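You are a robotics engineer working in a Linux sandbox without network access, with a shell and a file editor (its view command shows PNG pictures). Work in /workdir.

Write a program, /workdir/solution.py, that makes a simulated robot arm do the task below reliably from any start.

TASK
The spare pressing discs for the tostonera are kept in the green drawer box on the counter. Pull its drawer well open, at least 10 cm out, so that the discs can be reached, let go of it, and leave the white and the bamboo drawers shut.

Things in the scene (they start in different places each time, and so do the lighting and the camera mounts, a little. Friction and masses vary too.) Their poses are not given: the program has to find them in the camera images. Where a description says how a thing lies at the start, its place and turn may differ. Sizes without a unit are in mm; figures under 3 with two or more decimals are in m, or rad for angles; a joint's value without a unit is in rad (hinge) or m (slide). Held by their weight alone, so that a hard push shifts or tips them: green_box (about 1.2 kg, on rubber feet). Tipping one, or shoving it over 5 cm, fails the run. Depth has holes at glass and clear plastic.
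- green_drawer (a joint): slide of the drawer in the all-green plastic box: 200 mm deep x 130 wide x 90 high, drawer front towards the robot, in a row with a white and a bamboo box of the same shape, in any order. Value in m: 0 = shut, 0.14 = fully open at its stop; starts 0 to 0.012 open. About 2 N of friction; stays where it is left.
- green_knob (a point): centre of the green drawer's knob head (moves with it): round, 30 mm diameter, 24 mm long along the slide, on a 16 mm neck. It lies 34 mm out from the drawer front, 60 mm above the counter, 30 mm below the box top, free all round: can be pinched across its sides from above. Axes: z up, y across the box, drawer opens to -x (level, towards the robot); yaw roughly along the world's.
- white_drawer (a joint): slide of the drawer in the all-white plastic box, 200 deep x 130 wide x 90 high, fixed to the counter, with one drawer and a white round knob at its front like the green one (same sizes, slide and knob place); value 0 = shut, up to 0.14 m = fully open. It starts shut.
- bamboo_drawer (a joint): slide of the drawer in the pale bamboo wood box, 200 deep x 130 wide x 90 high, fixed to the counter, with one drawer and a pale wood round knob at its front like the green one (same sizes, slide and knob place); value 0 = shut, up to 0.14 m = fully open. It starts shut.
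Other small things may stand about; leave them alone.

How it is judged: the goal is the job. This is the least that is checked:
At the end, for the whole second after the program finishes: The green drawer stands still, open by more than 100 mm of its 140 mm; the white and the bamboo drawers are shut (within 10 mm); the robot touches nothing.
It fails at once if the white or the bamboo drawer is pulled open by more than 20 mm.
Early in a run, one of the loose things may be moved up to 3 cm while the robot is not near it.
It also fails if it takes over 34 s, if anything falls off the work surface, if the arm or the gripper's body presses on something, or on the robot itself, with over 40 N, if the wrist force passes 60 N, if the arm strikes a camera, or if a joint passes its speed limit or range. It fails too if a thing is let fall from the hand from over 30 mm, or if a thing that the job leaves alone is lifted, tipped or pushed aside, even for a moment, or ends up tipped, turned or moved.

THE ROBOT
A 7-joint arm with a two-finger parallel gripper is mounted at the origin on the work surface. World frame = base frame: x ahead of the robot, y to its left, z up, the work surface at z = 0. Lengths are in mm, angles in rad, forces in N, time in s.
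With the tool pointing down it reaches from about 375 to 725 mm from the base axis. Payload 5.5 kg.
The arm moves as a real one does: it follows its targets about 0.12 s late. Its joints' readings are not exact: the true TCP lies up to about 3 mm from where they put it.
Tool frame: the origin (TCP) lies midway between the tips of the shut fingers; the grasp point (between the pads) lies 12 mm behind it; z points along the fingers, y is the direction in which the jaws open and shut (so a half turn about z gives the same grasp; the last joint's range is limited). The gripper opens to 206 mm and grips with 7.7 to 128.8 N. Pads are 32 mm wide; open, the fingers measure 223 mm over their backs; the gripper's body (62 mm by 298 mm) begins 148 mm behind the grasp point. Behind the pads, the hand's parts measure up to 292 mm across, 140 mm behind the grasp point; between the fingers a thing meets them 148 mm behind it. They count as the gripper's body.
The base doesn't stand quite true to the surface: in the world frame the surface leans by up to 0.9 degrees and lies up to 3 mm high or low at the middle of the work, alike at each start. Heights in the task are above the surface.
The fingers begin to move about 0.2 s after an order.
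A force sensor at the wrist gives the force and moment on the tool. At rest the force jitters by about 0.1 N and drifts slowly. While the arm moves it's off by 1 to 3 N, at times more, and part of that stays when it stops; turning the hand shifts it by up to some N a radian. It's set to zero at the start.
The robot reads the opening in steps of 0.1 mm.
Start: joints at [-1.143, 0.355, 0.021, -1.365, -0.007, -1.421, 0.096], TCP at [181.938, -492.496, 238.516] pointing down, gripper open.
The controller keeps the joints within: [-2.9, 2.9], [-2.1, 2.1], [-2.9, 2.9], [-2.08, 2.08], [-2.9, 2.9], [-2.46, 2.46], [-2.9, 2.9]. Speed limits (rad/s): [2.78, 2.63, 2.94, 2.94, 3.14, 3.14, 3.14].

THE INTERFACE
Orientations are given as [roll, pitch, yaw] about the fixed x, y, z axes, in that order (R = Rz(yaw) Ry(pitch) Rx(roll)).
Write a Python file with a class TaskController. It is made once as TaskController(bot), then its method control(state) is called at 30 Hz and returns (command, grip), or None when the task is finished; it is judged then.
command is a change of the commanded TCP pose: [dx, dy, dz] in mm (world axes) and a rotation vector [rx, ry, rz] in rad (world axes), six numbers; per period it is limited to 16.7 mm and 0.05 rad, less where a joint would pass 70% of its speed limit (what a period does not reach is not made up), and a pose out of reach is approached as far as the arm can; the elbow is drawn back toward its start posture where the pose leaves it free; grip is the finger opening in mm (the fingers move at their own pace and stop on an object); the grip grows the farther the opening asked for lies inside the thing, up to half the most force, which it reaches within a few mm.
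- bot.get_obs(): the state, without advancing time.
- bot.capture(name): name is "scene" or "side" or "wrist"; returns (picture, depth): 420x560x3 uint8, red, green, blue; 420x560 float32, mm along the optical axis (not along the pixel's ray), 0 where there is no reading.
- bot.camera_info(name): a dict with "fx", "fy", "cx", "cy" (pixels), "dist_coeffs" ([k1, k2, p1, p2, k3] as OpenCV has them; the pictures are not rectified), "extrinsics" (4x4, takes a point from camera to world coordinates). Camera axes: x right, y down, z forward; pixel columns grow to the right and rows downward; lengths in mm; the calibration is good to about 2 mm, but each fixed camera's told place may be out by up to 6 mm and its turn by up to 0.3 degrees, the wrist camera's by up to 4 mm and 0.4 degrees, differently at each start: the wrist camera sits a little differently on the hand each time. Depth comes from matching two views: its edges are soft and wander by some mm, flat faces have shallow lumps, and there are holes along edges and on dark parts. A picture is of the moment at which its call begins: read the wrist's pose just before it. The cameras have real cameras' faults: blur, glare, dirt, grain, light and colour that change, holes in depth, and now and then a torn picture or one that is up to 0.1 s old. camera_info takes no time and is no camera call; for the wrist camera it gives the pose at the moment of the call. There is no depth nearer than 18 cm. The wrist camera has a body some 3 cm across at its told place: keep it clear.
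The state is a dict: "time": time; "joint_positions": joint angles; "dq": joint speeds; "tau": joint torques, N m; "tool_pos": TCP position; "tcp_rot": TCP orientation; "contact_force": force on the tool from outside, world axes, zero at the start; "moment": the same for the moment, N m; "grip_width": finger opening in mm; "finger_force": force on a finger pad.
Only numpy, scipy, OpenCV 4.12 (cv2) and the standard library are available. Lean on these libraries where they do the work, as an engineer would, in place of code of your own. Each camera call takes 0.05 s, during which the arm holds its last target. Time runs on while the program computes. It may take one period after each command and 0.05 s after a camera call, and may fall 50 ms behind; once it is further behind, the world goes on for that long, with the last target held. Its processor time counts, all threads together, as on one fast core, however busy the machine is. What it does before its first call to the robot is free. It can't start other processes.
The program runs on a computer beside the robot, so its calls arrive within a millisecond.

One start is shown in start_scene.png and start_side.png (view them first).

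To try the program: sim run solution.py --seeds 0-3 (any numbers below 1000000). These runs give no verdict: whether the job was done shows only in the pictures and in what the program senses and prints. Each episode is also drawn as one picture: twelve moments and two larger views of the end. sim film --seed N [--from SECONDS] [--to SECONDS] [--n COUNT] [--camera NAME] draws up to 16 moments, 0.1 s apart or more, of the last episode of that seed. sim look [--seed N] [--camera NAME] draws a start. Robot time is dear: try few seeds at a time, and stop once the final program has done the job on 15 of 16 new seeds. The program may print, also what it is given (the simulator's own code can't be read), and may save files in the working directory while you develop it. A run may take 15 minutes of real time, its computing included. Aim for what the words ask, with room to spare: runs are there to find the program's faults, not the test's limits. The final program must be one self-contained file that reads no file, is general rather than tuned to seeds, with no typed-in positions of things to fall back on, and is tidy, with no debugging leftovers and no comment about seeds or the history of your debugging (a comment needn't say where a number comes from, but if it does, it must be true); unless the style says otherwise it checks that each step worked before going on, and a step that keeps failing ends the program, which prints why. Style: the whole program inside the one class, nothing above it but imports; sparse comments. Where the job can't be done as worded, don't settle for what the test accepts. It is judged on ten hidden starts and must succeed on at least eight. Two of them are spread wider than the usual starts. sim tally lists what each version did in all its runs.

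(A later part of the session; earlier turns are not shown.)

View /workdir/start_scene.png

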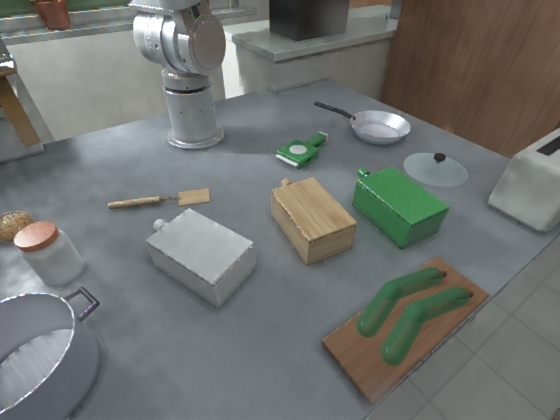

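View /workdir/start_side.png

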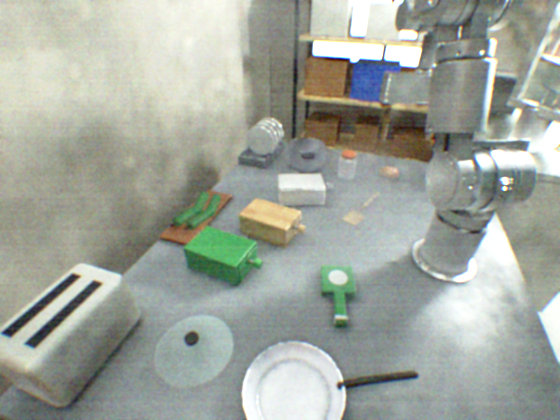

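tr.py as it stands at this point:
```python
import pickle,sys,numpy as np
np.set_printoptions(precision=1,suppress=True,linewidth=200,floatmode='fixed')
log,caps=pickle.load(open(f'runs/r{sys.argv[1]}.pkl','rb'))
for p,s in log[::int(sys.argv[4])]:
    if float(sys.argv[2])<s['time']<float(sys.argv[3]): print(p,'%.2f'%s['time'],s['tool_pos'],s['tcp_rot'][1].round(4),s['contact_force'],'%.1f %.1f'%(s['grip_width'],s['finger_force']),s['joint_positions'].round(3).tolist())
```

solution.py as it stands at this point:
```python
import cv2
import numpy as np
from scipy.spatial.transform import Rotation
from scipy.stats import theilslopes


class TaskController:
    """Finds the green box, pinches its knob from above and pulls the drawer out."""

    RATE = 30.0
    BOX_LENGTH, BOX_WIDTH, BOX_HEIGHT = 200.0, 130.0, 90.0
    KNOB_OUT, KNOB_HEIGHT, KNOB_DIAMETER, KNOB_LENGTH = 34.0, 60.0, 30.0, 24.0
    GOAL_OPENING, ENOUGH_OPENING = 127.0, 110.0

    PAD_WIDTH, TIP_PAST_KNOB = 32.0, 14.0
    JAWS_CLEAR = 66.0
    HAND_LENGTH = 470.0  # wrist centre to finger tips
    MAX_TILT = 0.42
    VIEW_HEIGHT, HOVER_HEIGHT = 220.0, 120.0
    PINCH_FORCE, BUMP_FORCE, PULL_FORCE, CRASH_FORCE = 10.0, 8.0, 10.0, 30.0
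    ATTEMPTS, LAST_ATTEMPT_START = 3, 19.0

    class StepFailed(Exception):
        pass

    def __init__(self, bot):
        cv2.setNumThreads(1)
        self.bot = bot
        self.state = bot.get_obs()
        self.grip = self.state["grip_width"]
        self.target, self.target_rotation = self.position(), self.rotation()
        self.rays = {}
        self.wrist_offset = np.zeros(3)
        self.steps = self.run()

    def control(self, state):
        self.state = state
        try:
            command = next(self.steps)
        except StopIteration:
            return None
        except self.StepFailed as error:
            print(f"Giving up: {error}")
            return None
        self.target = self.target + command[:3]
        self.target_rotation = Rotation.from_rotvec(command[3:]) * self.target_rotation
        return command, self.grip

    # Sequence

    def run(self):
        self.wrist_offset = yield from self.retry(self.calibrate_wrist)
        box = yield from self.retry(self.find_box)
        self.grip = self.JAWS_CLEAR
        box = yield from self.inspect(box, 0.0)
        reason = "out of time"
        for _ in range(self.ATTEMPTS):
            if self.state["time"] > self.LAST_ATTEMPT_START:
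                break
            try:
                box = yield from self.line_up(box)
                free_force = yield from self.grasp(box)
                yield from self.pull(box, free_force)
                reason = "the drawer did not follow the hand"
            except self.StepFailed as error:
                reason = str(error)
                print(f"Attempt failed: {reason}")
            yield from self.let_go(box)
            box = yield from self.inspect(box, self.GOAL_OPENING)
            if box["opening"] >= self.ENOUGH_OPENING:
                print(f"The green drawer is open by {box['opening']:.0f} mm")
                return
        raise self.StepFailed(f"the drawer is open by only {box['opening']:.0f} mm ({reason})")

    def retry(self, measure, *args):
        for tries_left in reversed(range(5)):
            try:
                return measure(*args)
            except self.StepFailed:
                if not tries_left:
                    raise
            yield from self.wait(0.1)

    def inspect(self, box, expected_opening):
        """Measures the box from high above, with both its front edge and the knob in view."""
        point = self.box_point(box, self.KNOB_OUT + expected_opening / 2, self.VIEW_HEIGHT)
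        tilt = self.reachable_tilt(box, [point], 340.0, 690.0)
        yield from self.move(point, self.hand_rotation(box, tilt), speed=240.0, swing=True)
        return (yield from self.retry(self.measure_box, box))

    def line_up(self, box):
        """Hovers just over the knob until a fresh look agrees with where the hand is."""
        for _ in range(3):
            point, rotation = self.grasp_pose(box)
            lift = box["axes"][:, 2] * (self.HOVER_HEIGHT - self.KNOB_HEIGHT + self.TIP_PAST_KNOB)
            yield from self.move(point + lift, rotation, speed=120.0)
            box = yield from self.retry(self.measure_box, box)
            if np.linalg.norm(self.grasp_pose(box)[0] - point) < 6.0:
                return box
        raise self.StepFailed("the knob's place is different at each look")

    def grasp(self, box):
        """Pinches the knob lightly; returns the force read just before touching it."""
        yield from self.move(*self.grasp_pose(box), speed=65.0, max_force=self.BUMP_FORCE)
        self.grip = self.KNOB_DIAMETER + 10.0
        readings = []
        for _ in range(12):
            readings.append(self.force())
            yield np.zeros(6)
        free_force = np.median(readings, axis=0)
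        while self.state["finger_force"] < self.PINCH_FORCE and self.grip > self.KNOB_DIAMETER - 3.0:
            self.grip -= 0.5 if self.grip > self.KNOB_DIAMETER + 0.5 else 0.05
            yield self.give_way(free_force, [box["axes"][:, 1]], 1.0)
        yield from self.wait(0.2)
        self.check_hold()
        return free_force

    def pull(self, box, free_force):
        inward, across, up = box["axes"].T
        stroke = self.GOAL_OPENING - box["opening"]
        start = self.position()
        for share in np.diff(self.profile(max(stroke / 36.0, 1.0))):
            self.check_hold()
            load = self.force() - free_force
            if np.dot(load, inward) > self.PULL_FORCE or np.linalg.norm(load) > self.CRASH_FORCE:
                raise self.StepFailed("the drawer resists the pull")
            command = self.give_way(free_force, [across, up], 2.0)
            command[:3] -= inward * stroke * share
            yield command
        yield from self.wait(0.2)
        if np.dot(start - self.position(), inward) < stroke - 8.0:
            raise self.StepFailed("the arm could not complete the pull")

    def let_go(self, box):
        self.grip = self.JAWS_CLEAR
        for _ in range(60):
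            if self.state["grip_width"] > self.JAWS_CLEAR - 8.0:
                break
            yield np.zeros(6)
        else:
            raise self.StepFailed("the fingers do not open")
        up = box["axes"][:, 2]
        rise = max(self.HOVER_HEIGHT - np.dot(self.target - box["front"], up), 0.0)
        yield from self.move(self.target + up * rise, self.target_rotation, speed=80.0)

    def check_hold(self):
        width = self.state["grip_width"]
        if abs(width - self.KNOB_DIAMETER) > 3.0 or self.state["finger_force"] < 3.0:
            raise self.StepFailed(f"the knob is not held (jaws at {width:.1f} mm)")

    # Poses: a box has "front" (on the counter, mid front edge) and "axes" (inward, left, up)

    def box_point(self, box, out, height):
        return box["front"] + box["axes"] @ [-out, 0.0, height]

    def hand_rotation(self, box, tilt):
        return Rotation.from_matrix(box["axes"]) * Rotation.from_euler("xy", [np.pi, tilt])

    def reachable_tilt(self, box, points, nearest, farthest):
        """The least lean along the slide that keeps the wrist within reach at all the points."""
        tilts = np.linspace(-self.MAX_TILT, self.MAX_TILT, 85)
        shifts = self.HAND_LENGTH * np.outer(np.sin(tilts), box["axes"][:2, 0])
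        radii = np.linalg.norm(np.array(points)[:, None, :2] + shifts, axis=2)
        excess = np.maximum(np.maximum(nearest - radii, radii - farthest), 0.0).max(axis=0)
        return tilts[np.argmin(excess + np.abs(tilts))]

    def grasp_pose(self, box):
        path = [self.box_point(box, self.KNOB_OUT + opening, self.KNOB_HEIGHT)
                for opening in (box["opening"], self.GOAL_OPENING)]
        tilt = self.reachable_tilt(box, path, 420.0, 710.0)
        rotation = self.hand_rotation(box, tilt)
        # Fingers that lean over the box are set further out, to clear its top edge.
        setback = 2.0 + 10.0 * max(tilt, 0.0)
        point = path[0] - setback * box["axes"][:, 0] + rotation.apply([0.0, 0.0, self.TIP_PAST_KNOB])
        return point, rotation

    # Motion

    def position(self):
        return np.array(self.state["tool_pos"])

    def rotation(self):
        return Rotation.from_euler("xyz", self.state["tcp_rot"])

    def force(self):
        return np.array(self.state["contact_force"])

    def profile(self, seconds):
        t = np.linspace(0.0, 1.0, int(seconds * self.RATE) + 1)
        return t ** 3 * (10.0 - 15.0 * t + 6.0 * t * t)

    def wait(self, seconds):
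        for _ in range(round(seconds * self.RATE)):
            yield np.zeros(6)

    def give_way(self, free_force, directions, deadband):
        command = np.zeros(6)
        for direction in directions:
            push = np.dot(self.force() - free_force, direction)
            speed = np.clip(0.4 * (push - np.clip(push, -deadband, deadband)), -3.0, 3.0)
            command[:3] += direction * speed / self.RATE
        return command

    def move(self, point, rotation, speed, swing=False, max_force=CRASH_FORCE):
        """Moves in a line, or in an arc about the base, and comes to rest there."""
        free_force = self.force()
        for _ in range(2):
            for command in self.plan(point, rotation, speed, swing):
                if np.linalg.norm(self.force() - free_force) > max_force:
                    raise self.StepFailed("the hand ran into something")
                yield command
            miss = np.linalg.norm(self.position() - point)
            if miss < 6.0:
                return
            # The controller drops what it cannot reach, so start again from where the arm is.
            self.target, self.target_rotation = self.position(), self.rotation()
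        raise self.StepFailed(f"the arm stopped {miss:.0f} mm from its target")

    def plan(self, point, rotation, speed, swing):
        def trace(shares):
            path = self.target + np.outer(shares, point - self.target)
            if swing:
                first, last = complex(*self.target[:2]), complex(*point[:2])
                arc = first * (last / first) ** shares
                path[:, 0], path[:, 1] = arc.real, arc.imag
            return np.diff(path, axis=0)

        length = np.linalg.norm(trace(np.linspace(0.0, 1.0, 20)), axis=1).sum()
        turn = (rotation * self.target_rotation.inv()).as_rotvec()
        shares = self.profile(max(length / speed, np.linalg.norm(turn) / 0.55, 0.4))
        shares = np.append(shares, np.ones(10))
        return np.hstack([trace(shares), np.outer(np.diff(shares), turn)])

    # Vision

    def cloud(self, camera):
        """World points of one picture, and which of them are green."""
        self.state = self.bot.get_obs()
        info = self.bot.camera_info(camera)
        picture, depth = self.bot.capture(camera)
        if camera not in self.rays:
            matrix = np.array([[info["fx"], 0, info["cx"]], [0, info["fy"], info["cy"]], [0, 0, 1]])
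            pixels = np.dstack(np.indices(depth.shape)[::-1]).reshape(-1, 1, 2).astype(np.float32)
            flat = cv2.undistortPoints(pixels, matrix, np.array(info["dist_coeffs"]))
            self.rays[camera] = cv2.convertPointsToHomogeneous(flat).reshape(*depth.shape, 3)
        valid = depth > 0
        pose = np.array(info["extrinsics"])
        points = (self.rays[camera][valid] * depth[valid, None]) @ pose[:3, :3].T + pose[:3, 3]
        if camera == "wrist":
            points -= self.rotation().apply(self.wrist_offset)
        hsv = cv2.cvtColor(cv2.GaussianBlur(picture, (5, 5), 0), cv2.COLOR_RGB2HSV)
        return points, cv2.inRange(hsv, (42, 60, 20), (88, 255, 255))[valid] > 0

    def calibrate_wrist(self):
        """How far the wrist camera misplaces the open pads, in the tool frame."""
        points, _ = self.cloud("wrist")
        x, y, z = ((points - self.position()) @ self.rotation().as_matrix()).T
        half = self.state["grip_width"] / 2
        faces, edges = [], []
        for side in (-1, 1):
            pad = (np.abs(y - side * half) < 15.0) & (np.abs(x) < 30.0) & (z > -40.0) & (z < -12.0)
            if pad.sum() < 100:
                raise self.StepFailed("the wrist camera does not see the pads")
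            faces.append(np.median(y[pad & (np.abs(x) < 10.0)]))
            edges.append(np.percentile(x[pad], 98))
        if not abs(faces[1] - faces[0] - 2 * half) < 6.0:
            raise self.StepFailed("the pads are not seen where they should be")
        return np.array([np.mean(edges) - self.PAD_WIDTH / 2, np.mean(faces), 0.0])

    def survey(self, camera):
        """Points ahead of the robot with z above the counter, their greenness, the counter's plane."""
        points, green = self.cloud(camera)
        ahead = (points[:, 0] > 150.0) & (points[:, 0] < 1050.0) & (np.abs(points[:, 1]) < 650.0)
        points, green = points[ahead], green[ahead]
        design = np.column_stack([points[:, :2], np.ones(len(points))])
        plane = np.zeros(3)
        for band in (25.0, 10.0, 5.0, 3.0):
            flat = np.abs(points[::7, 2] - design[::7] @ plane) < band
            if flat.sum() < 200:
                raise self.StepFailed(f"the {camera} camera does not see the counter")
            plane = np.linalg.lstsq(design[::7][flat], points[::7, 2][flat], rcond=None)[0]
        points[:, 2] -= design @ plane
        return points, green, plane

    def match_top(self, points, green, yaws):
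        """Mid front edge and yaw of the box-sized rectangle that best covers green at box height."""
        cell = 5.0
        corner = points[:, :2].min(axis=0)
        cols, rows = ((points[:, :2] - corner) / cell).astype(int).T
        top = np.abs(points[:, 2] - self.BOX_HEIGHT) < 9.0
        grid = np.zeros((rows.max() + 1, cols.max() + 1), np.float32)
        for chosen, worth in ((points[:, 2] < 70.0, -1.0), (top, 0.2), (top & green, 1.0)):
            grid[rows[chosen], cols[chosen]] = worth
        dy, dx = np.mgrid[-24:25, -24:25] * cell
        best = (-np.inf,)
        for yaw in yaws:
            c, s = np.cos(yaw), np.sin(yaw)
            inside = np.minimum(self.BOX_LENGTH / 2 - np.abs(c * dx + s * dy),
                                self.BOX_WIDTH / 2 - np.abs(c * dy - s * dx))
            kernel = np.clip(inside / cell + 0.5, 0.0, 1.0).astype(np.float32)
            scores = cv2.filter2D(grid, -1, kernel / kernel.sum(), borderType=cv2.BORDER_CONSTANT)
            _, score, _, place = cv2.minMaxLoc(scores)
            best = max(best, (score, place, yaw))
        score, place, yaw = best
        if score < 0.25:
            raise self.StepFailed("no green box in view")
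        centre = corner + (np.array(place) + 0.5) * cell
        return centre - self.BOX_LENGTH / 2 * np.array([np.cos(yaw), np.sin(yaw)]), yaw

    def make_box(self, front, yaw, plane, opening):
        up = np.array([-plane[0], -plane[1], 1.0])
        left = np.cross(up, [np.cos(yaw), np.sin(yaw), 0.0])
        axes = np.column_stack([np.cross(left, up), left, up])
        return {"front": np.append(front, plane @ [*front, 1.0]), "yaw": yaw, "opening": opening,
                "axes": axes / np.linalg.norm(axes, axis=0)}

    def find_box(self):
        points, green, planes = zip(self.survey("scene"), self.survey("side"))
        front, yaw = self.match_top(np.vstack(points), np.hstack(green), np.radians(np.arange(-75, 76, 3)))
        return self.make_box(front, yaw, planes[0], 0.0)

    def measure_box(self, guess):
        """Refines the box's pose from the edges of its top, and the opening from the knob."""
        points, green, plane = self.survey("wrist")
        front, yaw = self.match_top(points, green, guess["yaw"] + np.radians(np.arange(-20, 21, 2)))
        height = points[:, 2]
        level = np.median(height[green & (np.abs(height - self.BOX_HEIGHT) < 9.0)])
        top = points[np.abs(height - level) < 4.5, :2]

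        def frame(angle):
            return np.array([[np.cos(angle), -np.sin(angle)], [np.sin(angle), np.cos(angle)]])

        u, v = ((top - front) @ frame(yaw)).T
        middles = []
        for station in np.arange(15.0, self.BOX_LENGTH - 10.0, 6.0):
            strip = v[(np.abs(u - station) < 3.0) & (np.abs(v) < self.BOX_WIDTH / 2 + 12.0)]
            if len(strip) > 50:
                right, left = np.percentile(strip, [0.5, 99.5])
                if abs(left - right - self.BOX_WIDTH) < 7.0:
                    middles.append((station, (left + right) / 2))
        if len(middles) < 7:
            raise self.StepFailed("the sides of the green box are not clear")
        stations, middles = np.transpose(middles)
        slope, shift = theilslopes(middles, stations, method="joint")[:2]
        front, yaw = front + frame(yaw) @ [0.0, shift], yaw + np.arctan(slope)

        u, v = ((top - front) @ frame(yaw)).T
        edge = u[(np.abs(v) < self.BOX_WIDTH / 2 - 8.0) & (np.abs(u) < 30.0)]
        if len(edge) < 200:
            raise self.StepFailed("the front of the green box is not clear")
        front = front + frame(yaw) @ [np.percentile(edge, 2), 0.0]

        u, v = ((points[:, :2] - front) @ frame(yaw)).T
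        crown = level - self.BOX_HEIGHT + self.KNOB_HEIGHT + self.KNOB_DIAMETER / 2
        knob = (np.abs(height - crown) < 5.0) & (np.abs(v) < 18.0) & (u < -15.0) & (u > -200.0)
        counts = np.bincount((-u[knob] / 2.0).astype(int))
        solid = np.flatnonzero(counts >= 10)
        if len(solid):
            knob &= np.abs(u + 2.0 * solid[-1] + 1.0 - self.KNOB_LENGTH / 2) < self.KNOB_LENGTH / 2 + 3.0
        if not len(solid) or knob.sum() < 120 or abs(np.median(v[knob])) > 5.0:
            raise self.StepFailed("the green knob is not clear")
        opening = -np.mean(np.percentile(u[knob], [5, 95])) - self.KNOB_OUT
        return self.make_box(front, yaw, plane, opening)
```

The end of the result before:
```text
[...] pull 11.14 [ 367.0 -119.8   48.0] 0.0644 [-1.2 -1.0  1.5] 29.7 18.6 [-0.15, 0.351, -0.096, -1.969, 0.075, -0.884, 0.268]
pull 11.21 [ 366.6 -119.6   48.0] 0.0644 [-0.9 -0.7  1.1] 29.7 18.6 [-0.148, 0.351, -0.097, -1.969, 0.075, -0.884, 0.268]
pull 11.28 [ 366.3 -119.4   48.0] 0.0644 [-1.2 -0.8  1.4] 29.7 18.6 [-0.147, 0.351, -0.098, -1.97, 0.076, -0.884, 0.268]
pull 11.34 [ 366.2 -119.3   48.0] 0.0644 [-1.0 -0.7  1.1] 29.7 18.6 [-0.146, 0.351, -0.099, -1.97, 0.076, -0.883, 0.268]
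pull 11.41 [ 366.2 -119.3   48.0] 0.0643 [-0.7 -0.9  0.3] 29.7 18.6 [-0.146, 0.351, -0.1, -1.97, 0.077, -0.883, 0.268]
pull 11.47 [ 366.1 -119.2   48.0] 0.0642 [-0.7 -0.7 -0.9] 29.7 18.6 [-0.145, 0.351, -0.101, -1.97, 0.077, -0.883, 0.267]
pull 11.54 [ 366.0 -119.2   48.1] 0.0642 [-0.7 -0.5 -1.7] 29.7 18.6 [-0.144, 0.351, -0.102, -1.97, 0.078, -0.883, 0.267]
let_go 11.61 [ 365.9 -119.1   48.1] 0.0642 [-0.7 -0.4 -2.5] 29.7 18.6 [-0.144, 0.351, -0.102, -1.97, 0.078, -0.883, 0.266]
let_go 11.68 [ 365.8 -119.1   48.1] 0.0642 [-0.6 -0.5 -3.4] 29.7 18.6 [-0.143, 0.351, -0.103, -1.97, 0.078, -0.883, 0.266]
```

```bash
cd /workdir; python - <<'E'
s=open('solution.py').read()
def rep(a,b):
    global s
    assert s.count(a)==1,a
    s=s.replace(a,b)
def between(a,b,new):
    global s
    i=s.index(a);j=s.index(b,i);s=s[:i]+new+s[j:]
rep("= 10.0, 8.0, 10.0, 30.0","= 5.0, 8.0, 10.0, 32.0")
rep("else 0.05\n","else 0.03\n")
rep("self.KNOB_DIAMETER + 0.5 else","self.KNOB_DIAMETER + 0.7 else")
rep("self.KNOB_DIAMETER - 3.0:","self.KNOB_DIAMETER - 2.0:")
rep('''self.give_way(free_force, [box["axes"][:, 1]], 1.0)''','''self.give_way(self.force() - free_force, box["axes"][:, 1], (-1.0, 1.0), (-3.0, 3.0))''')
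rep('''            command = self.give_way(free_force, [across, up], 2.0)
''','''            command = self.give_way(load, across, (-2.0, 2.0), (-2.0, 2.0))
            # Bear down a little: lifting the knob unloads the box's feet, and the box slides along.
            command += self.give_way(load, up, (1.5, 6.0), (-4.0, 0.5))
''')
between("    def give_way","    def move",'''    def give_way(self, load, direction, force_band, speed_range):
        push = np.dot(load, direction)
        speed = np.clip(0.4 * (push - np.clip(push, *force_band)), *speed_range)
        return np.append(direction * speed / self.RATE, np.zeros(3))

''')
rep('''            box = yield from self.retry(self.measure_box, box)
            if np''','''            if box["opening"] > 25.0:  # the box itself is then out of view
                return box
            box = yield from self.retry(self.measure_box, box)
            if np''')
open('solution.py','w').write(s)
E
cat solution.py dbg_tail.py > dbg.py; sim run dbg.py --seeds 1,4,5,6
```

```text
seed 1: ran (17.28 s, 0.48 s of it while the program computed)
  peaks (forces smoothed over 0.04 s; joint_speed as a share of its limit): {'wrist_N': 16.95, 'joint_speed': 0.49}
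  printed:
    coarse [587.5 282.5   4.2] 0.0 off [-1.4 -1.8  0. ]
    t 4.8 [586.5 283.2   3.8] yaw -0.0 open 8.1 tilt -0.00
    t 6.1 [586.5 283.7   3.7] yaw -0.0 open 8.5 tilt -0.00
    grasp err [ 0.3 -0.3  0.5]
    t 15.9 [575.5 283.2   3.7] yaw 0.2 open 116.9 tilt -0.00
    The green drawer is open by 117 mm
    grasp t 6.2 Fmin [-1.1 -0.9 -1.4] Fmax [1.8 1.  1.5] end [ 1.7  0.6 -0.8] w 29.8 ff 9.4
    pull t 10.0 Fmin [ 1.5 -1.3 -6.4] Fmax [ 3.   3.8 17.4] end [ 1.8 -0.5  2.2] w 29.7 ff 9.7
    let_go t 13.5 Fmin [-0.6 -0.4 -1.9] Fmax [2.2 1.  2.5] end [-0.1  0.4 -0.2] w 66.0 ff 0.0
    file 11 |q|max [1.14, 0.65, 0.42, 1.72, 0.19, 1.48, 0.69] q4 least -1.17
seed 4: ran (16.24 s, 0.81 s of it while the program computed)
  peaks (forces smoothed over 0.04 s; joint_speed as a share of its limit): {'wrist_N': 16.74, 'joint_speed': 0.5}
  printed:
    coarse [636.1 -66.8   2.4] -24.0 off [1.3 1.4 0. ]
    t 3.6 [639.2 -73.1   3.3] yaw -23.9 open 7.6 tilt -0.01
    t 4.9 [639.2 -72.7   2.6] yaw -23.6 open 7.8 tilt -0.01
    grasp err [ 0.4 -0.1  0.4]
    t 14.7 [637.7 -73.    3.2] yaw -22.9 open 126.0 tilt -0.01
    The green drawer is open by 126 mm
    grasp t 5.0 Fmin [-0.6 -0.3 -2. ] Fmax [2.6 2.6 1.4] end [ 2.4  1.6 -1.7] w 29.8 ff 9.6
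    pull t 8.8 Fmin [ 1.2 -0.6 -5.9] Fmax [ 3.1  3.4 17.5] end [2.2 0.6 1.7] w 29.7 ff 9.7
    let_go t 12.3 Fmin [-1.6 -0.6 -1.9] Fmax [2.3 1.2 2.1] end [ 0.   0.5 -0.2] w 66.0 ff 0.0
    file 9 |q|max [1.14, 0.64, 0.34, 1.78, 0.15, 1.46, 0.52] q4 least -1.21
seed 5: ran (17.37 s, 0.87 s of it while the program computed)
  peaks (forces smoothed over 0.04 s; joint_speed as a share of its limit): {'wrist_N': 17.02, 'joint_speed': 0.46}
  printed:
    coarse [584.7 228.3   3.3] -12.0 off [3.  2.2 0. ]
    t 5.0 [582.5 223.    3.4] yaw -10.6 open 9.1 tilt -0.01
    t 6.3 [582.7 223.    3. ] yaw -10.1 open 10.0 tilt -0.01
    grasp err [ 0.3 -0.1  0.5]
    t 16.0 [583.4 222.4   3.7] yaw -10.4 open 128.3 tilt -0.01
    The green drawer is open by 128 mm
    grasp t 6.5 Fmin [-0.9 -0.9 -1. ] Fmax [2.4 2.7 1.5] end [ 2.4  2.7 -0.4] w 29.8 ff 9.4
    pull t 10.2 Fmin [ 1.6 -2.5 -5.1] Fmax [ 3.2  5.  20.5] end [ 2.2 -0.8 -1.7] w 29.7 ff 9.7
    let_go t 13.7 Fmin [-0.4 -0.7 -4.3] Fmax [2.4 0.7 1.8] end [-0.4 -0.1  0.2] w 66.0 ff 0.0
    file 12 |q|max [1.14, 0.61, 0.39, 1.78, 0.17, 1.46, 0.82] q4 least -1.24
seed 6: ran (15.53 s, 0.77 s of it while the program computed)
  peaks (forces smoothed over 0.04 s; joint_speed as a share of its limit): {'wrist_N': 16.65, 'joint_speed': 0.53}
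  printed:
    coarse [ 637.6 -287.2   -2.4] -3.0 off [-0.3  2.3  0. ]
    t 3.1 [ 633.8 -293.3    6.6] yaw -2.6 open 8.9 tilt -0.00
    t 4.3 [ 634.6 -292.6    6.4] yaw -2.9 open 9.2 tilt -0.00
    grasp err [ 0.7 -0.8  0.4]
    t 14.1 [ 631.1 -294.3    6.4] yaw -2.2 open 125.5 tilt -0.00
    The green drawer is open by 126 mm
    grasp t 4.5 Fmin [-2.  -3.1 -1.4] Fmax [1.5 0.4 1.2] end [ 1.5 -2.3 -1.4] w 29.8 ff 9.5
    pull t 8.2 Fmin [ 1.3 -5.5 -6.1] Fmax [ 3.   3.  18.5] end [2.2 2.5 2.4] w 29.8 ff 10.4
    let_go t 11.7 Fmin [-1.  -1.2 -1.5] Fmax [2.3 3.  2.6] end [ 0.1 -0.6 -0.2] w 66.0 ff 0.0
    file 10 |q|max [1.14, 0.73, 0.4, 1.6, 0.22, 1.55, 0.41] q4 least -0.99
seed 1 drawn, picture: /workdir/pics/film_22_1.png
seed 4 drawn, picture: /workdir/pics/film_22_4.png
seed 5 drawn, picture: /workdir/pics/film_22_5.png
seed 6 drawn, picture: /workdir/pics/film_22_6.png
4 run
```

```bash
cd /workdir; python tr.py 11 10 13.6 2 | cut -c1-80; echo;  python tr.py 12 10.2 13.8 2| cut -c1-80
```

```text
pull 10.01 [542.1 283.6  50.0] -0.0063 [ 2.9  3.5 -0.5] 29.7 9.6 [0.515, 0.653, 
pull 10.07 [542.0 283.6  49.9] -0.0063 [ 3.0  3.5 -0.1] 29.7 9.7 [0.515, 0.653, 
pull 10.14 [542.0 283.6  49.9] -0.0062 [3.0 3.6 0.8] 29.7 9.7 [0.516, 0.653, 0.0
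pull 10.21 [541.9 283.6  49.9] -0.0062 [3.1 4.0 1.5] 29.7 9.7 [0.517, 0.653, 0.0
pull 10.28 [541.8 283.6  49.9] -0.0061 [3.1 3.5 0.3] 29.7 9.7 [0.517, 0.653, 0.0
pull 10.34 [541.6 283.6  50.0] -0.0061 [ 3.3  3.1 -1.3] 29.7 9.7 [0.518, 0.653, 
pull 10.41 [541.4 283.6  50.0] -0.0061 [ 3.2  2.2 -3.1] 29.7 9.7 [0.519, 0.653, 
pull 10.47 [541.1 283.7  50.0] -0.0059 [ 3.8  2.6 -2.5] 29.7 9.7 [0.52, 0.653, 0
pull 10.54 [539.9 283.5  49.6] -0.0046 [ 3.3  6.4 17.6] 29.7 9.6 [0.522, 0.653, 
pull 10.61 [538.1 283.5  48.7] -0.0029 [ 3.5  5.9 16.6] 29.7 9.7 [0.524, 0.653, 
pull 10.68 [536.4 283.5  48.1] -0.002 [ 3.1  6.0 16.2] 29.7 9.6 [0.526, 0.652, 0
pull 10.74 [534.5 283.5  47.8] -0.0016 [ 3.4  6.2 15.9] 29.7 9.6 [0.529, 0.65, 0
pull 10.81 [532.4 283.5  47.8] -0.0015 [ 3.1  6.3 15.5] 29.7 9.7 [0.532, 0.647, 
pull 10.88 [530.1 283.5  47.9] -0.0015 [ 3.5  6.3 14.8] 29.7 9.6 [0.535, 0.644, 
pull 10.94 [527.5 283.5  47.9] -0.0015 [ 3.4  6.4 13.9] 29.7 9.6 [0.539, 0.64, 0
pull 11.01 [524.6 283.5  47.9] -0.0014 [ 3.3  6.0 12.8] 29.7 9.6 [0.543, 0.636, 
pull 11.07 [521.4 283.5  47.8] -0.0012 [ 3.1  6.2 12.5] 29.7 9.6 [0.548, 0.631, 
pull 11.14 [518.0 283.5  47.8] -0.0011 [ 3.5  6.0 10.8] 29.7 9.6 [0.552, 0.626, 
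pull 11.21 [514.3 283.5  47.8] -0.0009 [ 3.3  5.7 10.8] 29.7 9.6 [0.557, 0.621, 
pull 11.28 [510.4 283.5  47.7] -0.0008 [3.4 6.2 9.8] 29.7 9.6 [0.563, 0.616, 0.0
pull 11.34 [506.4 283.5  47.7] -0.0007 [3.4 6.7 9.2] 29.7 9.6 [0.569, 0.61, 0.04
pull 11.41 [502.2 283.5  47.7] -0.0006 [3.8 6.0 7.9] 29.7 9.6 [0.575, 0.604, 0.0
pull 11.47 [497.9 283.5  47.7] -0.0005 [3.8 5.5 7.5] 29.7 9.6 [0.581, 0.598, 0.0
pull 11.54 [493.4 283.5  47.6] -0.0004 [3.0 5.5 7.3] 29.7 9.6 [0.587, 0.592, 0.0
pull 11.61 [488.9 283.4  47.6] -0.0002 [3.0 5.6 6.4] 29.7 9.6 [0.594, 0.586, 0.0
pull 11.68 [484.3 283.4  47.6] -0.0002 [3.3 4.9 5.7] 29.7 9.6 [0.601, 0.579, 0.0
pull 11.74 [479.7 283.4  47.6] -0.0001 [3.9 5.2 5.6] 29.7 9.6 [0.608, 0.573, 0.0
pull 11.81 [475.2 283.3  47.6] -0.0 [3.3 5.2 5.1] 29.7 9.6 [0.615, 0.567, 0.018,
pull 11.88 [470.6 283.3  47.5] 0.0001 [3.2 5.1 5.1] 29.7 9.6 [0.621, 0.561, 0.01
pull 11.94 [466.3 283.3  47.5] -0.0003 [3.6 4.0 4.6] 29.7 9.7 [0.628, 0.555, 0.0
pull 12.01 [462.2 283.4  47.7] -0.0013 [4.2 3.7 3.7] 29.7 9.7 [0.635, 0.548, 0.0
pull 12.07 [458.1 283.4  48.1] -0.0023 [ 4.0  4.8 -1.9] 29.7 9.7 [0.642, 0.541, 
pull 12.14 [453.8 283.2  48.3] -0.0025 [ 3.4  3.8 -5.9] 29.7 9.7 [0.649, 0.535, 
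pull 12.21 [449.7 283.1  48.4] -0.0028 [ 3.2  3.6 -5.3] 29.7 9.7 [0.655, 0.529, 
pull 12.28 [446.3 283.2  48.5] -0.0035 [ 3.1  3.4 -5.7] 29.7 9.7 [0.661, 0.523, 
pull 12.34 [443.2 283.4  48.5] -0.0042 [ 3.5  2.8 -5.8] 29.7 9.7 [0.667, 0.519, 
pull 12.41 [440.4 283.6  48.5] -0.0049 [ 3.0  2.9 -5.3] 29.7 9.7 [0.672, 0.515, 
pull 12.47 [437.6 283.7  48.4] -0.0053 [ 3.0  3.2 -5.4] 29.7 9.7 [0.677, 0.511, 
pull 12.54 [435.1 283.8  48.3] -0.0055 [ 2.9  3.2 -5.3] 29.7 9.7 [0.682, 0.508, 
pull 12.61 [432.7 283.8  48.1] -0.0056 [ 3.0  3.5 -5.4] 29.7 9.7 [0.687, 0.505, 
pull 12.68 [430.7 283.9  47.9] -0.0057 [ 3.1  3.4 -4.4] 29.7 9.7 [0.69, 0.503, -
pull 12.74 [429.0 283.9  47.8] -0.0059 [ 2.7  2.5 -1.3] 29.7 9.7 [0.694, 0.501, 
pull 12.81 [427.7 283.9  47.8] -0.0062 [ 2.9  2.6 -0.9] 29.7 9.7 [0.697, 0.499, 
pull 12.88 [426.6 283.9  47.8] -0.0064 [3.2 2.4 0.2] 29.7 9.7 [0.7, 0.498, -0.02
pull 12.94 [425.6 283.9  47.7] -0.0065 [3.3 2.2 1.8] 29.7 9.7 [0.702, 0.497, -0.
pull 13.01 [424.9 284.0  47.7] -0.0065 [3.1 1.6 2.5] 29.7 9.7 [0.703, 0.496, -0.
pull 13.07 [424.3 284.0  47.6] -0.0064 [3.0 2.1 2.5] 29.7 9.7 [0.705, 0.496, -0.
pull 13.14 [424.0 284.0  47.5] -0.0063 [3.1 1.9 2.7] 29.7 9.7 [0.706, 0.496, -0.
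pull 13.21 [423.7 284.0  47.5] -0.0063 [2.9 1.7 2.7] 29.7 9.7 [0.707, 0.496, -0.
pull 13.28 [423.6 284.0  47.5] -0.0063 [3.0 1.9 2.5] 29.7 9.7 [0.708, 0.496, -0.
pull 13.34 [423.6 284.0  47.6] -0.0063 [3.2 2.3 2.5] 29.7 9.7 [0.708, 0.496, -0.
pull 13.41 [423.5 284.0  47.6] -0.0063 [3.1 2.2 2.4] 29.7 9.7 [0.709, 0.496, -0.
let_go 13.47 [423.4 284.0  47.6] -0.0063 [3.0 2.5 2.5] 29.7 9.7 [0.709, 0.496, -
let_go 13.54 [423.3 283.9  47.6] -0.0062 [3.2 2.9 2.5] 29.7 9.7 [0.71, 0.496, -0

pull 10.25 [537.2 231.2  49.0] -0.0108 [ 1.7  0.9 -0.4] 29.7 9.6 [0.463, 0.607, 
pull 10.32 [537.2 231.2  49.0] -0.0108 [1.6 0.8 0.1] 29.7 9.6 [0.464, 0.608, 0.0
pull 10.38 [537.2 231.2  49.0] -0.0108 [1.9 1.1 0.8] 29.7 9.6 [0.464, 0.608, 0.0
pull 10.45 [537.1 231.2  49.0] -0.0107 [1.8 1.5 1.3] 29.7 9.6 [0.465, 0.608, 0.0
pull 10.52 [536.9 231.2  49.0] -0.0107 [ 1.5  0.9 -0.3] 29.7 9.7 [0.466, 0.608, 
pull 10.58 [536.7 231.3  49.0] -0.0107 [ 1.6 -0.5 -2.1] 29.7 9.7 [0.467, 0.608, 
pull 10.65 [536.5 231.4  49.1] -0.0107 [ 1.2 -2.0 -4.8] 29.7 9.7 [0.468, 0.608, 
pull 10.72 [535.9 231.5  49.0] -0.0105 [ 2.2 -1.1 -0.9] 29.7 9.6 [0.47, 0.608, 0
pull 10.78 [534.5 231.6  48.5] -0.009 [ 2.7  3.1 20.4] 29.7 9.6 [0.472, 0.608, 0
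pull 10.85 [532.6 231.9  47.7] -0.0074 [ 1.6  2.3 17.6] 29.7 9.6 [0.474, 0.608, 
pull 10.92 [530.7 232.2  47.1] -0.0066 [ 1.4  2.5 16.8] 29.7 9.6 [0.477, 0.607, 
pull 10.98 [528.7 232.6  46.9] -0.0062 [ 1.6  2.8 16.4] 29.7 9.6 [0.481, 0.605, 
pull 11.05 [526.5 233.0  46.9] -0.0061 [ 2.1  2.4 15.8] 29.7 9.6 [0.484, 0.602, 
pull 11.12 [524.0 233.4  46.9] -0.0062 [ 2.2  2.1 14.5] 29.7 9.6 [0.489, 0.599, 
pull 11.18 [521.3 233.9  46.9] -0.0061 [ 2.1  2.1 12.9] 29.7 9.6 [0.493, 0.595, 
pull 11.25 [518.3 234.5  46.9] -0.006 [ 2.0  2.2 12.8] 29.7 9.6 [0.498, 0.591, 0
pull 11.32 [515.0 235.0  46.8] -0.0059 [ 2.3  2.3 11.5] 29.7 9.6 [0.503, 0.587, 
pull 11.38 [511.5 235.7  46.7] -0.0057 [ 2.0  2.4 10.8] 29.7 9.6 [0.509, 0.582, 
pull 11.45 [507.7 236.3  46.7] -0.0056 [ 1.7  2.1 10.5] 29.7 9.6 [0.515, 0.578, 
pull 11.52 [503.8 237.0  46.7] -0.0055 [2.1 1.9 9.3] 29.7 9.6 [0.522, 0.573, 0.0
pull 11.58 [499.8 237.7  46.6] -0.0054 [2.4 2.2 8.6] 29.7 9.6 [0.528, 0.568, 0.0
pull 11.65 [495.5 238.5  46.6] -0.0053 [2.4 1.8 8.5] 29.7 9.6 [0.535, 0.562, 0.0
pull 11.72 [491.2 239.2  46.5] -0.0053 [1.6 1.3 7.8] 29.7 9.6 [0.543, 0.557, 0.0
pull 11.78 [486.8 240.0  46.5] -0.0052 [1.2 1.4 6.7] 29.7 9.6 [0.55, 0.551, 0.00
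pull 11.85 [482.3 240.8  46.5] -0.0051 [2.0 1.3 6.7] 29.7 9.6 [0.558, 0.545, 0.0
pull 11.92 [477.8 241.6  46.4] -0.0051 [2.2 1.2 6.1] 29.7 9.6 [0.566, 0.54, -0.0
pull 11.98 [473.3 242.4  46.4] -0.005 [2.1 1.7 5.5] 29.7 9.6 [0.573, 0.534, -0.0
pull 12.05 [468.9 243.1  46.4] -0.005 [2.1 1.5 5.0] 29.7 9.6 [0.581, 0.529, -0.0
pull 12.12 [464.5 243.9  46.3] -0.005 [2.7 0.7 4.8] 29.7 9.6 [0.589, 0.523, -0.0
pull 12.18 [460.4 244.7  46.4] -0.0057 [ 1.9 -0.7  4.5] 29.7 9.7 [0.597, 0.518, 
pull 12.25 [456.5 245.4  46.6] -0.0067 [ 2.1 -0.3  3.9] 29.7 9.7 [0.605, 0.512, 
pull 12.32 [452.5 246.1  47.0] -0.0075 [ 0.9 -0.3  3.2] 29.7 9.7 [0.612, 0.505, 
pull 12.38 [448.8 246.8  47.4] -0.0082 [ 1.9 -1.6  3.2] 29.7 9.7 [0.619, 0.5, -0
pull 12.45 [445.3 247.5  47.7] -0.0088 [ 1.5 -2.5  2.3] 29.7 9.7 [0.626, 0.494, 
pull 12.52 [442.0 248.1  47.8] -0.0093 [ 0.9 -3.1  0.0] 29.7 9.7 [0.633, 0.49, -
pull 12.58 [438.9 248.7  47.8] -0.0094 [ 0.9 -3.5  0.1] 29.7 9.7 [0.639, 0.486, 
pull 12.65 [436.0 249.2  47.7] -0.0095 [ 1.0 -3.9  1.0] 29.7 9.7 [0.645, 0.483, 
pull 12.72 [433.5 249.8  47.7] -0.0097 [ 1.0 -3.4  0.9] 29.7 9.7 [0.65, 0.48, -0
pull 12.78 [431.3 250.4  47.7] -0.0099 [ 0.7 -3.7  0.3] 29.7 9.7 [0.655, 0.477, 
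pull 12.85 [429.3 250.9  47.7] -0.01 [ 0.9 -3.5 -0.3] 29.7 9.7 [0.659, 0.475, -0
pull 12.92 [427.5 251.3  47.7] -0.0101 [ 0.8 -3.8 -0.4] 29.7 9.7 [0.663, 0.473, 
pull 12.98 [426.1 251.6  47.7] -0.0102 [ 0.6 -3.7  0.0] 29.7 9.7 [0.667, 0.471, 
pull 13.05 [424.9 251.8  47.7] -0.0103 [ 0.7 -3.7  0.1] 29.7 9.7 [0.67, 0.47, -0
pull 13.12 [424.0 252.1  47.6] -0.0104 [ 0.7 -3.9  0.2] 29.7 9.7 [0.672, 0.469, 
pull 13.18 [423.3 252.2  47.6] -0.0105 [ 0.7 -4.1  0.6] 29.7 9.7 [0.674, 0.468, 
pull 13.25 [422.8 252.4  47.6] -0.0106 [ 0.7 -4.0  1.2] 29.7 9.7 [0.676, 0.468, 
pull 13.32 [422.5 252.4  47.6] -0.0106 [ 0.9 -3.9  1.4] 29.7 9.7 [0.677, 0.468, 
pull 13.38 [422.4 252.5  47.6] -0.0107 [ 0.9 -4.1  1.3] 29.7 9.7 [0.678, 0.468, 
pull 13.45 [422.3 252.5  47.6] -0.0107 [ 1.1 -3.6  0.3] 29.7 9.7 [0.679, 0.468, 
pull 13.52 [422.2 252.5  47.7] -0.0107 [ 1.0 -3.2 -0.5] 29.7 9.7 [0.679, 0.468, 
pull 13.58 [422.1 252.5  47.7] -0.0106 [ 1.1 -2.8 -1.4] 29.7 9.7 [0.68, 0.468, -
let_go 13.65 [422.0 252.5  47.7] -0.0106 [ 1.3 -2.5 -2.2] 29.7 9.7 [0.68, 0.468,
let_go 13.72 [421.9 252.5  47.7] -0.0105 [ 1.3 -2.1 -3.2] 29.7 9.7 [0.681, 0.468
let_go 13.78 [421.8 252.5  47.8] -0.0105 [ 1.5 -1.4 -3.9] 29.7 9.6 [0.682, 0.468
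```

```bash
cd /workdir; python - <<'E'
s=open('solution.py').read()
def rep(a,b):
    global s
    assert s.count(a)==1,a
    s=s.replace(a,b)
def between(a,b,new):
    global s
    i=s.index(a);j=s.index(b,i);s=s[:i]+new+s[j:]
between("    def grasp(","    def let_go",'''    def grasp(self, box):
        """Pinches the knob lightly; returns the force read just before touching it."""
        inward, across, up = box["axes"].T
        yield from self.move(*self.grasp_pose(box), speed=65.0, max_force=self.BUMP_FORCE)
        self.grip = self.KNOB_DIAMETER + 5.0
        readings = []
        for _ in range(15):
            readings.append(self.force())
            yield np.zeros(6)
        free_force = np.median(readings, axis=0)
        # The hand sags as the shoulder reverses, so get it rising and moving out before the jaws close.
        for tick in range(55):
            if self.state["finger_force"] >= self.PINCH_FORCE:
                break
            command = self.give_way(self.force() - free_force, across, (-1.5, 1.5), (-3.0, 3.0))
            command[:3] -= inward * self.CREEP_SPEED / self.RATE
            if tick < 6:
                command[:3] += up * self.RUN_UP_RISE / 6
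            if tick >= 14:
                self.grip = min(self.grip - 0.03, max(self.grip - 0.5, self.KNOB_DIAMETER - 0.3))
            yield command
        self.check_hold()
        return free_force

    def pull(self, box, free_force):
        inward, across, up = box["axes"].T
        stroke = left = self.GOAL_OPENING - box["opening"]
        start, speed = self.position(), self.CREEP_SPEED
        while left > 0.0:
            self.check_hold()
            load = self.force() - free_force
            if np.dot(load, inward) > self.PULL_FORCE or np.linalg.norm(load) > self.CRASH_FORCE:
                raise self.StepFailed("the drawer resists the pull")
            speed = min(speed + self.PULL_ACCELERATION / self.RATE, self.PULL_SPEED,
                        np.sqrt(2.0 * self.PULL_ACCELERATION * left))
            left -= speed / self.RATE
            command = self.give_way(load, across, (-2.0, 2.0), (-2.0, 2.0))
            # Bear down a little: lifting the knob unloads the box's feet, and the box slides along.
            command += self.give_way(load, up, (1.5, 6.0), (-4.0, 0.5))
            command[:3] -= inward * speed / self.RATE
            yield command
        yield from self.wait(0.1)
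        if np.dot(start - self.position(), inward) < stroke - 8.0:
            raise self.StepFailed("the arm could not complete the pull")

''')
rep('''    VIEW_HEIGHT,''','''    RUN_UP_RISE, CREEP_SPEED, PULL_SPEED, PULL_ACCELERATION = 4.0, 8.0, 45.0, 60.0
    VIEW_HEIGHT,''')
rep("TIP_PAST_KNOB = 32.0, 14.0","TIP_PAST_KNOB = 32.0, 17.0")
rep("setback = 2.0 + 10.0 * max(tilt, 0.0)","setback = 16.0 * max(tilt, 0.0) - 2.0")
rep("GOAL_OPENING, ENOUGH_OPENING = 127.0","GOAL_OPENING, ENOUGH_OPENING = 125.0")
open('solution.py','w').write(s)
E
cat solution.py dbg_tail.py > dbg.py; sim run dbg.py --seeds 1,2,5,7
```

```text
seed 1: ran (16.62 s, 0.69 s of it while the program computed)
  peaks (forces smoothed over 0.04 s; joint_speed as a share of its limit): {'wrist_N': 6.59, 'joint_speed': 0.47}
  printed:
    coarse [587.5 282.5   4.2] 0.0 off [-1.4 -1.8  0. ]
    t 4.8 [586.5 283.2   3.8] yaw -0.0 open 8.1 tilt -0.00
    t 6.0 [586.6 283.8   3.7] yaw 0.0 open 8.2 tilt -0.01
    grasp err [-8.4 -0.8  4.6]
    t 15.0 [587.6 283.1   3.8] yaw 0.3 open 127.0 tilt -0.00
    The green drawer is open by 127 mm
    grasp t 6.2 Fmin [-1.  -0.5 -2.3] Fmax [2.  1.8 1.4] end [ 1.9  0.9 -2.3] w 29.8 ff 5.5
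    pull t 9.3 Fmin [ 1.4 -3.2 -1.7] Fmax [2.7 0.9 5.5] end [ 1.6 -1.   2.1] w 29.7 ff 11.3
    let_go t 12.6 Fmin [-0.7 -0.6 -2. ] Fmax [1.9 0.7 1.5] end [-0.2  0.4 -0.4] w 66.0 ff 0.0
    file 13 |q|max [1.14, 0.66, 0.42, 1.73, 0.19, 1.48, 0.69] q4 least -1.17
seed 2: ran (14.6 s, 0.4 s of it while the program computed)
  peaks (forces smoothed over 0.04 s; joint_speed as a share of its limit): {'wrist_N': 7.57, 'joint_speed': 0.25}
  printed:
    coarse [472.6 -62.6  -0.6] 3.0 off [-2.6  1.5  0. ]
    t 3.1 [472.  -70.5   1.6] yaw 3.6 open 6.8 tilt 0.21
    t 4.2 [472.5 -70.3   1.7] yaw 3.7 open 7.3 tilt 0.21
    grasp err [-8.9  0.2  4.8]
    t 13.2 [473.3 -71.    1.5] yaw 3.5 open 127.0 tilt 0.22
    The green drawer is open by 127 mm
    grasp t 4.4 Fmin [-1.  -0.7 -1.5] Fmax [2.1 3.5 1.6] end [2.1 3.5 1. ] w 29.8 ff 6.2
    pull t 7.5 Fmin [ 1.8 -1.1 -0. ] Fmax [3.3 4.7 6.3] end [ 2.2 -0.6  1.4] w 29.7 ff 10.9
    let_go t 10.8 Fmin [-0.8 -1.4 -2.2] Fmax [2.5 0.5 1.6] end [ 0.3  0.  -0.5] w 66.0 ff 0.0
    file 14 |q|max [1.14, 0.53, 0.31, 2.01, 0.09, 1.42, 0.15] q4 least -1.37
seed 5: ran (16.02 s, 0.42 s of it while the program computed)
  peaks (forces smoothed over 0.04 s; joint_speed as a share of its limit): {'wrist_N': 6.57, 'joint_speed': 0.45}
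  printed:
    coarse [583.7 223.2   3.4] -9.0 off [3.  2.2 0. ]
    t 4.6 [582.6 222.9   3.4] yaw -10.6 open 9.6 tilt -0.01
    t 5.8 [582.3 222.9   3. ] yaw -9.9 open 9.4 tilt -0.01
    grasp err [-8.5 -0.8  4.6]
    t 14.6 [582.9 222.    3.6] yaw -10.7 open 128.3 tilt -0.00
    The green drawer is open by 128 mm
    grasp t 5.9 Fmin [-0.4 -0.7 -1.1] Fmax [3.6 3.9 1.4] end [ 2.2  1.1 -0. ] w 29.8 ff 5.7
    pull t 9.0 Fmin [ 1.6 -3.   1. ] Fmax [3.2 1.5 6.2] end [ 2.2 -2.2  2.6] w 29.7 ff 11.6
    let_go t 12.2 Fmin [-0.6 -1.7 -1.8] Fmax [2.6 0.8 2.9] end [ 0.3  0.  -0.1] w 66.0 ff 0.0
    file 16 |q|max [1.14, 0.61, 0.4, 1.79, 0.17, 1.45, 0.81] q4 least -1.26
seed 7: ran (14.57 s, 0.73 s of it while the program computed)
  peaks (forces smoothed over 0.04 s; joint_speed as a share of its limit): {'wrist_N': 6.77, 'joint_speed': 0.48}
  printed:
    coarse [ 555.9 -222.4    2.7] -30.0 off [0.  0.4 0. ]
    t 2.9 [ 550.8 -232.1    6.2] yaw -27.2 open 4.0 tilt -0.00
    t 4.0 [ 552.2 -231.9    5.6] yaw -27.4 open 5.1 tilt -0.00
    grasp err [-8.4 -0.2  4.5]
    t 13.0 [ 552.3 -232.8    5.8] yaw -27.2 open 125.8 tilt -0.00
    The green drawer is open by 126 mm
    grasp t 4.2 Fmin [-0.8 -0.7 -2.7] Fmax [2.  2.  1.6] end [ 2.   0.9 -2.7] w 29.8 ff 5.3
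    pull t 7.3 Fmin [ 1.7  0.7 -2.2] Fmax [3.1 3.2 4.4] end [1.7 1.4 1.6] w 29.7 ff 11.0
    let_go t 10.6 Fmin [-0.5 -0.7 -1.9] Fmax [2.1 1.4 1.8] end [ 0.4 -0.1 -0.1] w 66.0 ff 0.0
    file 15 |q|max [1.14, 0.57, 0.28, 1.92, 0.1, 1.42, 0.32] q4 least -1.34
seed 1 drawn, picture: /workdir/pics/film_26_1.png
seed 2 drawn, picture: /workdir/pics/film_26_2.png
seed 5 drawn, picture: /workdir/pics/film_26_5.png
seed 7 drawn, picture: /workdir/pics/film_26_7.png
4 run
```

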